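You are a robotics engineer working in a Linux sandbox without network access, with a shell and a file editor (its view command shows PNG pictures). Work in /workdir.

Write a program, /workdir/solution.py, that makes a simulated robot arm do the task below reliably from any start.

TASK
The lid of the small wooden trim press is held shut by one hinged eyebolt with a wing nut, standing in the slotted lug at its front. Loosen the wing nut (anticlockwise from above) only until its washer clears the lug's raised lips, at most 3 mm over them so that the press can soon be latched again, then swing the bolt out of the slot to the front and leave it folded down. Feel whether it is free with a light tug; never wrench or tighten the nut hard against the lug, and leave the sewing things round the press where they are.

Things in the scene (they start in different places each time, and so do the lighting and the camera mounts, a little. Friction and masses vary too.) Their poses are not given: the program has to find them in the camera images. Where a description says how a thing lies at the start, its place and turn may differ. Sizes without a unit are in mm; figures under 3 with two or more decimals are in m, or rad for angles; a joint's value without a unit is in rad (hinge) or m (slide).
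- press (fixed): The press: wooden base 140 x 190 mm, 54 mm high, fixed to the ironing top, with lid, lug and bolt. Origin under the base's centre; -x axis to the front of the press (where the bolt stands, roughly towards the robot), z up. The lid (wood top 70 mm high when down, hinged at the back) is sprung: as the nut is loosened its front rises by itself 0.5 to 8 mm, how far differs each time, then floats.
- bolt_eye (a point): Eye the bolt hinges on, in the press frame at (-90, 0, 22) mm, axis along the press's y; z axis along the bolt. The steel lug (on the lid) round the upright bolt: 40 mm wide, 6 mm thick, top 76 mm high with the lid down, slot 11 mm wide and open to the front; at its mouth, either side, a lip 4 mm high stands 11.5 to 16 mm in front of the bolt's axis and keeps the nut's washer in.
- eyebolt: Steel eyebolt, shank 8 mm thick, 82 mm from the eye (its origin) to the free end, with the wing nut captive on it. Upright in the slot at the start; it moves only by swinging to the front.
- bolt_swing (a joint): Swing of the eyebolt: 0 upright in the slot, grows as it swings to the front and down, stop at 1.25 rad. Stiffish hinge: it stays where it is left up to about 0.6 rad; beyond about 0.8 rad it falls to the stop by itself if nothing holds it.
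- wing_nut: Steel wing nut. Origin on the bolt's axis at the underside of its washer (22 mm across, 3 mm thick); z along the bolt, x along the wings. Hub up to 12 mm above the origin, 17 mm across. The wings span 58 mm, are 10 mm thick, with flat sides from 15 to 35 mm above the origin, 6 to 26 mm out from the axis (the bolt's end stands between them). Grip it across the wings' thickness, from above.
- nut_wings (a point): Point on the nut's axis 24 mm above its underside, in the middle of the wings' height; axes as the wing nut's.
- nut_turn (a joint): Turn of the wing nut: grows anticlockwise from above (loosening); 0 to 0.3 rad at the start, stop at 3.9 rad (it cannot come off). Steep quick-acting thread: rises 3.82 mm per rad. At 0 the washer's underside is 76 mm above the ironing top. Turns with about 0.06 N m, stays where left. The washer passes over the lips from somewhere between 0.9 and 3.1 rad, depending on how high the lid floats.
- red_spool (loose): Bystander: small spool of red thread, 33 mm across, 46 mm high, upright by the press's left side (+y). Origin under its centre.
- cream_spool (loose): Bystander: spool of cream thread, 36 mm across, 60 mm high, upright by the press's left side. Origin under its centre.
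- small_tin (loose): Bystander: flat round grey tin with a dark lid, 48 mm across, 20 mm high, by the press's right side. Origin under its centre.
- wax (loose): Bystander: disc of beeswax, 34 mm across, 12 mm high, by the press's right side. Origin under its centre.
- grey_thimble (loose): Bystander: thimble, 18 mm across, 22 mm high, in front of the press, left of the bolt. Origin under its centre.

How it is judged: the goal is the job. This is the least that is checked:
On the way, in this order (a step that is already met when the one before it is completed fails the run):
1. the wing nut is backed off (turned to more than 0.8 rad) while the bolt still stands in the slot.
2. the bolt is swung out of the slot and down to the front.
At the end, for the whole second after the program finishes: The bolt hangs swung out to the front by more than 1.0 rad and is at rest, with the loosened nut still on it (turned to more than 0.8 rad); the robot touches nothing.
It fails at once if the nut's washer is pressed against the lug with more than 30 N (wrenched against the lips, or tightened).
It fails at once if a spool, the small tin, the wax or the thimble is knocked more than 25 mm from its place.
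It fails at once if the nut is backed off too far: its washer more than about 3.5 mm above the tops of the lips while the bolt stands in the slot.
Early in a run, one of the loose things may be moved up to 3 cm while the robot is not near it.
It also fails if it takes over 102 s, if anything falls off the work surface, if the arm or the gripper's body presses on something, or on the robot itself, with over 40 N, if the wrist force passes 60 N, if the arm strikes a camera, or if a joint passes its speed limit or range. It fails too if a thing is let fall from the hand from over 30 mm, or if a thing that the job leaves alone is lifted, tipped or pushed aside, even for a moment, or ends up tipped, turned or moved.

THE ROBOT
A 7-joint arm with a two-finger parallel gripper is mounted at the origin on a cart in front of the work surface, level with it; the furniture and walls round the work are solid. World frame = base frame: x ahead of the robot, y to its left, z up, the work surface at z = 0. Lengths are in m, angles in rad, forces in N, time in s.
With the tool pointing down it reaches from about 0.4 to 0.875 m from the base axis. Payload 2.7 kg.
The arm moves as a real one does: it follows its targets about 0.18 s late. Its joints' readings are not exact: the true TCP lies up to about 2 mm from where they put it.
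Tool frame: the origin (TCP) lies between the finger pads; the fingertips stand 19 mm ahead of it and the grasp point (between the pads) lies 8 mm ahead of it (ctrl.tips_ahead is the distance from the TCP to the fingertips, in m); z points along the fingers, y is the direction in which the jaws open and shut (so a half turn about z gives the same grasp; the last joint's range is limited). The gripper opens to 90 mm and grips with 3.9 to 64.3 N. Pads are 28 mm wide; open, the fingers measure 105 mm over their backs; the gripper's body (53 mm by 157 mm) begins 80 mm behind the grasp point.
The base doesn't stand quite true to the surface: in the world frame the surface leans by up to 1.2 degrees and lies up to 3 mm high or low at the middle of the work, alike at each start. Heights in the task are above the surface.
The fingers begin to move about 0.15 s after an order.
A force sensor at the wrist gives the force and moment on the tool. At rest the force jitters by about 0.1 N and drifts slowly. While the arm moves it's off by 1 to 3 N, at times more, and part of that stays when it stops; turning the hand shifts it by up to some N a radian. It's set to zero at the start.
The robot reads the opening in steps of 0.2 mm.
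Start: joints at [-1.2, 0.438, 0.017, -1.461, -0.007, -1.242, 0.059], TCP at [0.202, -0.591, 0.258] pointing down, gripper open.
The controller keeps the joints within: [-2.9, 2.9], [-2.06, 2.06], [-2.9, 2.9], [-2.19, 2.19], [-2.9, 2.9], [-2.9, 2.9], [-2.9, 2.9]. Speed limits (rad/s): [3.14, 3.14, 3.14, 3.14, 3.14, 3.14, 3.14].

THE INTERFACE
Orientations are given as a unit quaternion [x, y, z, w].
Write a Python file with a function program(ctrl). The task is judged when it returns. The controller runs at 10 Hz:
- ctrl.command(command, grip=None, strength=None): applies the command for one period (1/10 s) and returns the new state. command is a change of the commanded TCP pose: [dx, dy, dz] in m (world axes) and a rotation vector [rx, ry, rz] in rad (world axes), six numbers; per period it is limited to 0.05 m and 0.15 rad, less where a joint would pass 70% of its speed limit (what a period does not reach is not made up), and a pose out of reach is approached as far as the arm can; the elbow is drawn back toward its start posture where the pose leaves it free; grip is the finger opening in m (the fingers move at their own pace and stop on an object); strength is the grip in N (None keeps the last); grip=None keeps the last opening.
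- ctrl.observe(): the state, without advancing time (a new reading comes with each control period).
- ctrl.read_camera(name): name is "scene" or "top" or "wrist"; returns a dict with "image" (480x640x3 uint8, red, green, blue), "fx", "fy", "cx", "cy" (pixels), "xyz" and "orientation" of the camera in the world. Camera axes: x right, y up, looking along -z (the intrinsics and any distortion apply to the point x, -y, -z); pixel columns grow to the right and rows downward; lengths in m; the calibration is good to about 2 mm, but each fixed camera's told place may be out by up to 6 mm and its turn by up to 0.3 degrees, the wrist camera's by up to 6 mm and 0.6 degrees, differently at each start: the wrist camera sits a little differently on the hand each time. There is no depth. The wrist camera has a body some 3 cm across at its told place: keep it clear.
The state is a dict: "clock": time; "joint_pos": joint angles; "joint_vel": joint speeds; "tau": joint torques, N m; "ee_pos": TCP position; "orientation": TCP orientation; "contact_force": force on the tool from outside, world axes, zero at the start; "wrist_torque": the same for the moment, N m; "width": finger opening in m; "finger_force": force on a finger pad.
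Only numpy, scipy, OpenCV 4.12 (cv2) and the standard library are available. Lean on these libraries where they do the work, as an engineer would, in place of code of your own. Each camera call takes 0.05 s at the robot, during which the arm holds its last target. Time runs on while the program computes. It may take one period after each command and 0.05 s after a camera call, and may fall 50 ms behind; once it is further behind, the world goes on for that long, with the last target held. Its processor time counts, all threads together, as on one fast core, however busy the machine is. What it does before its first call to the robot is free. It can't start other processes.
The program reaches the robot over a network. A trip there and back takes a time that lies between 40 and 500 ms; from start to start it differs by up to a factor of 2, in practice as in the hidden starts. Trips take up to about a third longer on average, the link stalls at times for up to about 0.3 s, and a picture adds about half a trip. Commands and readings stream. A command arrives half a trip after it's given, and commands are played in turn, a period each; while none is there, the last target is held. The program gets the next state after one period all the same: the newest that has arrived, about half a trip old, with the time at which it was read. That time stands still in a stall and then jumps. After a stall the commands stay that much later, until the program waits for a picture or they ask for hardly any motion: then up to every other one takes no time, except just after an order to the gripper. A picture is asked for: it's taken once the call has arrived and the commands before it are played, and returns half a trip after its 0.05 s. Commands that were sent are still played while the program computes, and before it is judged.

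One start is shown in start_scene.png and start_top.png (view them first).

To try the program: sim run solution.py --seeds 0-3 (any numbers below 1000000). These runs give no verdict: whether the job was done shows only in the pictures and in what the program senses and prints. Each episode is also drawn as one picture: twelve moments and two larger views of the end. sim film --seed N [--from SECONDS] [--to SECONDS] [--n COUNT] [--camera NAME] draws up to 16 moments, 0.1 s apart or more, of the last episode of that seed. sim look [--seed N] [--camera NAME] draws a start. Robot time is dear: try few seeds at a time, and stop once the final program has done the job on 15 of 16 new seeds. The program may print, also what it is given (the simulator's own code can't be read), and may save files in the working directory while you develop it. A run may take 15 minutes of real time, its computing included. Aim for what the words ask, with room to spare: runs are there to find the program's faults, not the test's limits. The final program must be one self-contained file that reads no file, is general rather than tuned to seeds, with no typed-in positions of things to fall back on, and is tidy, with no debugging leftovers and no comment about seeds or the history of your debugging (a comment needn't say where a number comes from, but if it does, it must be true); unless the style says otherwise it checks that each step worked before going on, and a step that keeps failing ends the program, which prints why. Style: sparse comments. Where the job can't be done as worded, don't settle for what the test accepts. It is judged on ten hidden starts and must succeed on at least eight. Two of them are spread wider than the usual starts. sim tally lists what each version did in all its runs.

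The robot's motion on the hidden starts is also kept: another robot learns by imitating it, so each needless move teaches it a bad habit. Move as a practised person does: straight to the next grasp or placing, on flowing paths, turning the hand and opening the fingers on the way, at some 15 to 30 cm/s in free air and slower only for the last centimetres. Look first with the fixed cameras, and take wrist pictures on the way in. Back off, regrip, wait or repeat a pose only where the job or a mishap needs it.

View /workdir/start_scene.png

View /workdir/start_top.png

```bash
cd /workdir; ls -la; sim --help; sim run --help; sim look --help; sim film --help; nproc; python3 -c "import cv2,scipy,numpy;print(cv2.__version__,scipy.__version__,numpy.__version__)"
```

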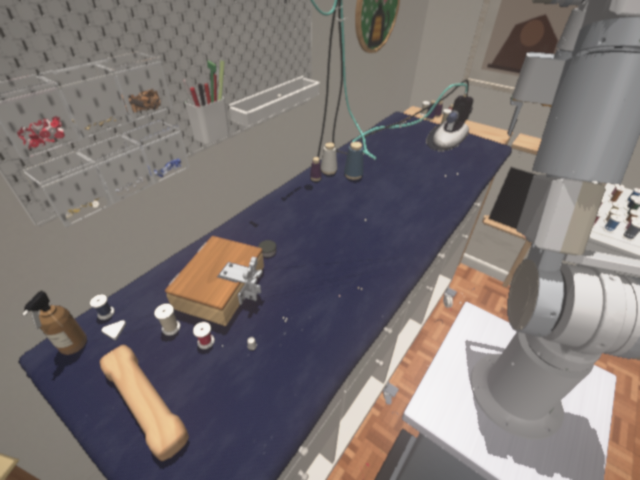

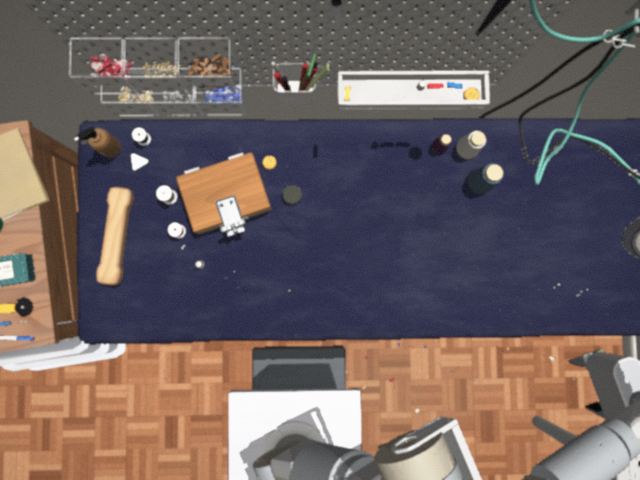

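```text
total 824
drwxr-xr-x  3 agent agent   4096 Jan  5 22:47 .
drwxr-xr-x 23 root  root    4096 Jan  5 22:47 ..
drwxr-xr-x  2 agent agent   4096 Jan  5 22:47 pics
-rw-r--r--  1 agent agent 330904 Jan  1  1970 start_scene.png
-rw-r--r--  1 agent agent 497639 Jan  1  1970 start_top.png
usage: sim [-h] {run,look,film,tally} ...

positional arguments:
  {run,look,film,tally}

options:
  -h, --help            show this help message and exit
usage: sim run [-h] [--seeds SEEDS] [--film] program

positional arguments:
  program

options:
  -h, --help     show this help message and exit
  --seeds SEEDS
  --film
usage: sim look [-h] [--seed SEED] [--camera CAMERA]

options:
  -h, --help       show this help message and exit
  --seed SEED
  --camera CAMERA
usage: sim film [-h] [--seed SEED] [--from START] [--to STOP] [--n N]
                [--camera CAMERA]

options:
  -h, --help       show this help message and exit
  --seed SEED
  --from START
  --to STOP
  --n N
  --camera CAMERA
4
4.12.0 1.16.1 2.3.5
```

```bash
cd /workdir; ls pics; sim look --seed 0 --camera wrist; for s in 0 1 2 3 4 5; do sim look --seed $s --camera top; done; sim look --seed 1; ls -la pics; sim tally
```

```text
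picture: /workdir/pics/look_1.png
picture: /workdir/pics/look_2.png
picture: /workdir/pics/look_3.png
picture: /workdir/pics/look_4.png
picture: /workdir/pics/look_5.png
picture: /workdir/pics/look_6.png
picture: /workdir/pics/look_7.png
picture: /workdir/pics/look_8.png
total 3644
drwxr-xr-x 2 agent agent   4096 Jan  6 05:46 .
drwxr-xr-x 3 agent agent   4096 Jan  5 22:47 ..
-rw-r--r-- 1 agent agent 396239 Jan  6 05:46 look_1.png
-rw-r--r-- 1 agent agent 488454 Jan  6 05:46 look_2.png
-rw-r--r-- 1 agent agent 496335 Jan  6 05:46 look_3.png
-rw-r--r-- 1 agent agent 500733 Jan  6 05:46 look_4.png
-rw-r--r-- 1 agent agent 491349 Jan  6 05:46 look_5.png
-rw-r--r-- 1 agent agent 495848 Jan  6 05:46 look_6.png
-rw-r--r-- 1 agent agent 500029 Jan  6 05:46 look_7.png
-rw-r--r-- 1 agent agent 334605 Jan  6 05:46 look_8.png
no runs yet
```

```bash
cd /workdir; python3 -c "
import cv2,numpy as np
I=[cv2.imread(f'pics/look_{i}.png') for i in range(2,8)]
cv2.imwrite('m.png',np.vstack([np.hstack(I[:3]),np.hstack(I[3:])]))"
```

View /workdir/m.png

View /workdir/pics/look_1.png

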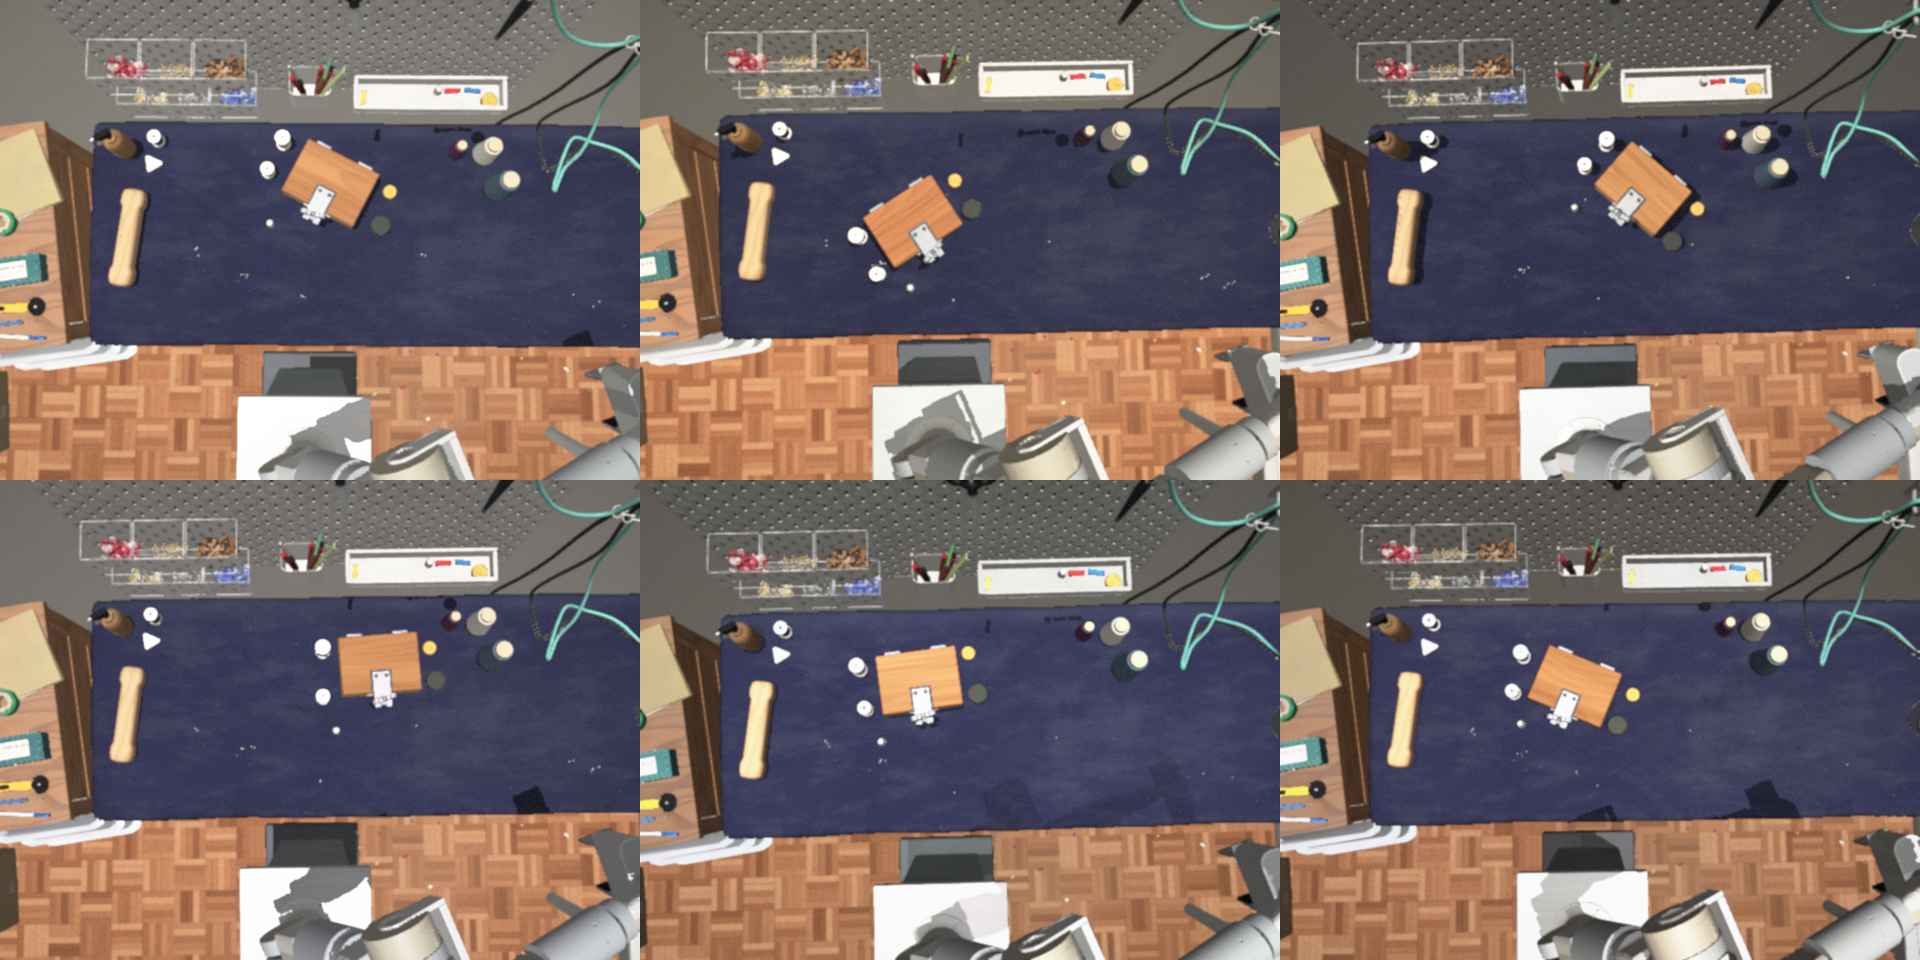

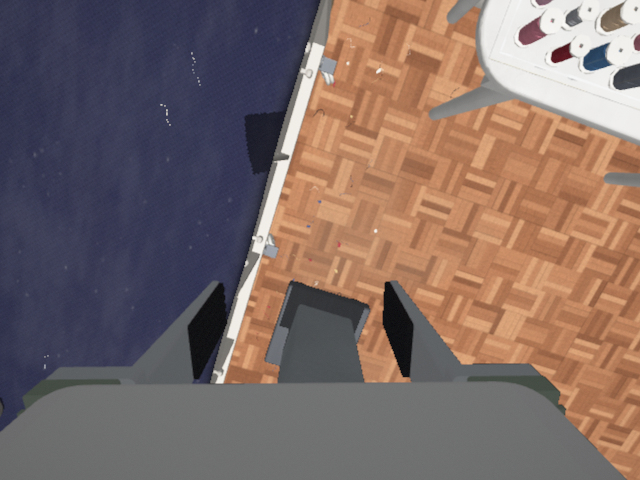

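```bash
cd /workdir; mkdir -p d; cat > p0.py <<'E'
import numpy as np, pickle, time
def program(ctrl):
    s=ctrl.observe(); print(s, ctrl.tips_ahead, [a for a in dir(ctrl) if a[0]!='_'])
    o={}
    for n in ('top','scene','wrist'):
        c=ctrl.read_camera(n); o[n]=c
        print(n,{k:v for k,v in c.items() if k!='image'}, ctrl.observe()['clock'])
    o['s']=s
    for i in range(4): print(ctrl.command([0]*6)['clock'])
    pickle.dump(o,open('d/start_%d.pkl'%int(o['top']['image'].sum()%100000),'wb'))
E
sim run p0.py --seeds 0-3; ls d
```

```text
seed 0: ran (2.48 s)
  peaks (forces smoothed over 0.04 s; joint_speed as a share of its limit): {'wrist_N': 0.02, 'joint_speed': 0.0}
  printed:
    {'clock': 0.0, 'joint_pos': array([-1.1999159 ,  0.43923637,  0.01658576, -1.46224345, -0.00727202,
           -1.24184981,  0.05852852]), 'joint_vel': array([-1.39365211e-03, -5.13111826e-04, -6.96926812e-04, -1.32199403e-04,
           -6.14653000e-05,  1.63969883e-03,  8.65853811e-04]), 'tau': array([ 7.12715406e-04, -3.60851481e+01, -9.87859030e-01,  1.54657730e+01,
           -5.48660281e-01,  3.63385648e-02,  1.38380837e-02]), 'ee_pos': array([ 0.20231159, -0.59093767,  0.25664099]), 'orientation': array([ 8.13566652e-01, -5.81471060e-01, -6.62365679e-04, -5.20313191e-04]), 'contact_force': array([0., 0., 0.]), 'wrist_torque': array([-0.00174803, -0.00113069, -0.00262931]), 'finger_force': 0.0, 'width': 0.089608} 0.019 ['Unreachable', 'command', 'observe', 'read_camera', 'tips_ahead']
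    top {'fx': 568.7405042522959, 'fy': 568.7405042522959, 'cx': 318.3880923667433, 'cy': 236.5995483031466, 'xyz': array([ 0.42185877, -0.04846129,  1.39680267]), 'orientation': array([ 0.03414455, -0.02534174, -0.70572383,  0.70720988])} 0.175
    scene {'fx': 354.0229251977618, 'fy': 354.0229251977618, 'cx': 314.56493884532745, 'cy': 234.900093882692, 'xyz': array([0.1293591 , 0.45495749, 0.64625308]), 'orientation': array([-0.13095875,  0.38973703,  0.87174268, -0.26649493])} 0.425
    wrist {'fx': 339.02203879060266, 'fy': 339.02203879060266, 'cx': 318.94621115694224, 'cy': 243.89490374049456, 'xyz': array([ 0.21944063, -0.67081679,  0.41764422]), 'orientation': array([ 0.02262782, -0.13627018,  0.97698902, -0.16251421])} 0.6583
    0.7583
    0.8583
    0.9583
    1.05
seed 1: ran (2.38 s)
  peaks (forces smoothed over 0.04 s; joint_speed as a share of its limit): {'wrist_N': 0.02, 'joint_speed': 0.0}
  printed:
    {'clock': 0.0, 'joint_pos': array([-1.19989745,  0.43925328,  0.01656003, -1.46226181, -0.00726681,
           -1.24180101,  0.05849206]), 'joint_vel': array([-1.22280768e-03, -7.92281489e-05,  1.53207057e-03,  8.78507855e-04,
            8.51887084e-05,  7.52882874e-04,  1.20056919e-03]), 'tau': array([ 2.72814847e-03, -3.60701513e+01, -9.80649553e-01,  1.54836250e+01,
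           -5.35301379e-01,  4.20983621e-02,  1.36032751e-02]), 'ee_pos': array([ 0.20231219, -0.59094283,  0.25662371]), 'orientation': array([ 8.13575394e-01, -5.81458838e-01, -6.58222370e-04, -5.14372655e-04]), 'contact_force': array([0., 0., 0.]), 'wrist_torque': array([ 0.00259463, -0.0059364 ,  0.00175634]), 'finger_force': 0.0, 'width': 0.089608} 0.019 ['Unreachable', 'command', 'observe', 'read_camera', 'tips_ahead']
    top {'fx': 568.7405042522959, 'fy': 568.7405042522959, 'cx': 318.3880923667433, 'cy': 236.5995483031466, 'xyz': array([ 0.42159416, -0.05908786,  1.39217136]), 'orientation': array([-0.02385858,  0.01816459,  0.71366391, -0.69984615])} 0.1583
    scene {'fx': 354.0229251977618, 'fy': 354.0229251977618, 'cx': 314.56493884532745, 'cy': 234.900093882692, 'xyz': array([0.14555463, 0.47330404, 0.64903522]), 'orientation': array([-0.13574205,  0.38687356,  0.86309437, -0.29490855])} 0.3583
    wrist {'fx': 339.02203879060266, 'fy': 339.02203879060266, 'cx': 318.94621115694224, 'cy': 243.89490374049456, 'xyz': array([ 0.21943819, -0.67081736,  0.41764559]), 'orientation': array([ 0.0226277 , -0.13627031,  0.97698902, -0.16251415])} 0.5667
    0.6583
    0.7667
    0.8667
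    0.9667
seed 2: ran (2.33 s)
  peaks (forces smoothed over 0.04 s; joint_speed as a share of its limit): {'wrist_N': 0.02, 'joint_speed': 0.0}
  printed:
    {'clock': 0.0, 'joint_pos': array([-1.19987262,  0.43925391,  0.01657189, -1.46224517, -0.00728688,
           -1.24178621,  0.05850435]), 'joint_vel': array([ 5.02954769e-04,  3.86914800e-04,  9.70799034e-04, -9.83936643e-04,
           -5.90358233e-05,  1.56755376e-04,  8.39425049e-04]), 'tau': array([ 4.42168545e-04, -3.60839166e+01, -1.00306336e+00,  1.54656094e+01,
           -5.44551766e-01,  3.73563719e-02, -2.38325744e-03]), 'ee_pos': array([ 0.20233266, -0.59095014,  0.25663048]), 'orientation': array([ 8.13584029e-01, -5.81446778e-01, -6.48883850e-04, -5.00211875e-04]), 'contact_force': array([0., 0., 0.]), 'wrist_torque': array([ 0.00065345,  0.00340909, -0.00185672]), 'finger_force': 0.0, 'width': 0.089608} 0.019 ['Unreachable', 'command', 'observe', 'read_camera', 'tips_ahead']
    top {'fx': 568.7405042522959, 'fy': 568.7405042522959, 'cx': 318.3880923667433, 'cy': 236.5995483031466, 'xyz': array([ 0.40812485, -0.0670181 ,  1.42105363]), 'orientation': array([-0.03497376,  0.0221818 ,  0.71710589, -0.69573267])} 0.1417
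    scene {'fx': 354.0229251977618, 'fy': 354.0229251977618, 'cx': 314.56493884532745, 'cy': 234.900093882692, 'xyz': array([0.12477131, 0.45453655, 0.65488164]), 'orientation': array([-0.12949485,  0.38698239,  0.8659042 , -0.28928467])} 0.35
    wrist {'fx': 339.02203879060266, 'fy': 339.02203879060266, 'cx': 318.94621115694224, 'cy': 243.89490374049456, 'xyz': array([ 0.2194308 , -0.67081902,  0.41764912]), 'orientation': array([ 0.02262782, -0.1362704 ,  0.97698902, -0.16251404])} 0.5417
    0.6417
    0.7333
    0.8417
    0.9417
seed 3: ran (2.45 s)
  peaks (forces smoothed over 0.04 s; joint_speed as a share of its limit): {'wrist_N': 0.02, 'joint_speed': 0.0}
  printed:
    {'clock': 0.0, 'joint_pos': array([-1.19989051,  0.43925059,  0.01655347, -1.46224727, -0.00724198,
           -1.24181073,  0.05851017]), 'joint_vel': array([-1.06888746e-04,  6.17495367e-04,  4.00909079e-05, -7.11916485e-04,
           -6.25060617e-04, -8.44798119e-04,  6.87067986e-04]), 'tau': array([ 1.56677647e-02, -3.60775125e+01, -9.95233730e-01,  1.54519136e+01,
           -5.44941653e-01,  4.60608539e-02,  1.67331580e-02]), 'ee_pos': array([ 0.20232059, -0.59094245,  0.25663061]), 'orientation': array([ 8.13568053e-01, -5.81469113e-01, -6.49574828e-04, -5.21102200e-04]), 'contact_force': array([0., 0., 0.]), 'wrist_torque': array([-0.00172684, -0.00240062, -0.00367097]), 'finger_force': 0.0, 'width': 0.089608} 0.019 ['Unreachable', 'command', 'observe', 'read_camera', 'tips_ahead']
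    top {'fx': 568.7405042522959, 'fy': 568.7405042522959, 'cx': 318.3880923667433, 'cy': 236.5995483031466, 'xyz': array([ 0.42332897, -0.06737181,  1.4158286 ]), 'orientation': array([-0.02973846,  0.01769632,  0.71132238, -0.70201349])} 0.1667
    scene {'fx': 354.0229251977618, 'fy': 354.0229251977618, 'cx': 314.56493884532745, 'cy': 234.900093882692, 'xyz': array([0.13436285, 0.46615223, 0.65922348]), 'orientation': array([-0.12671633,  0.38848726,  0.86148343, -0.30144141])} 0.4
    wrist {'fx': 339.02203879060266, 'fy': 339.02203879060266, 'cx': 318.94621115694224, 'cy': 243.89490374049456, 'xyz': array([ 0.21943728, -0.67081683,  0.41764479]), 'orientation': array([ 0.02262785, -0.13627018,  0.97698903, -0.16251414])} 0.625
    0.725
    0.825
    0.925
    1.025
seed 0 drawn, picture: /workdir/pics/film_4_0.png
seed 1 drawn, picture: /workdir/pics/film_4_1.png
seed 2 drawn, picture: /workdir/pics/film_4_2.png
seed 3 drawn, picture: /workdir/pics/film_4_3.png
4 run
start_54916.pkl
start_74391.pkl
start_77750.pkl
start_97677.pkl
```

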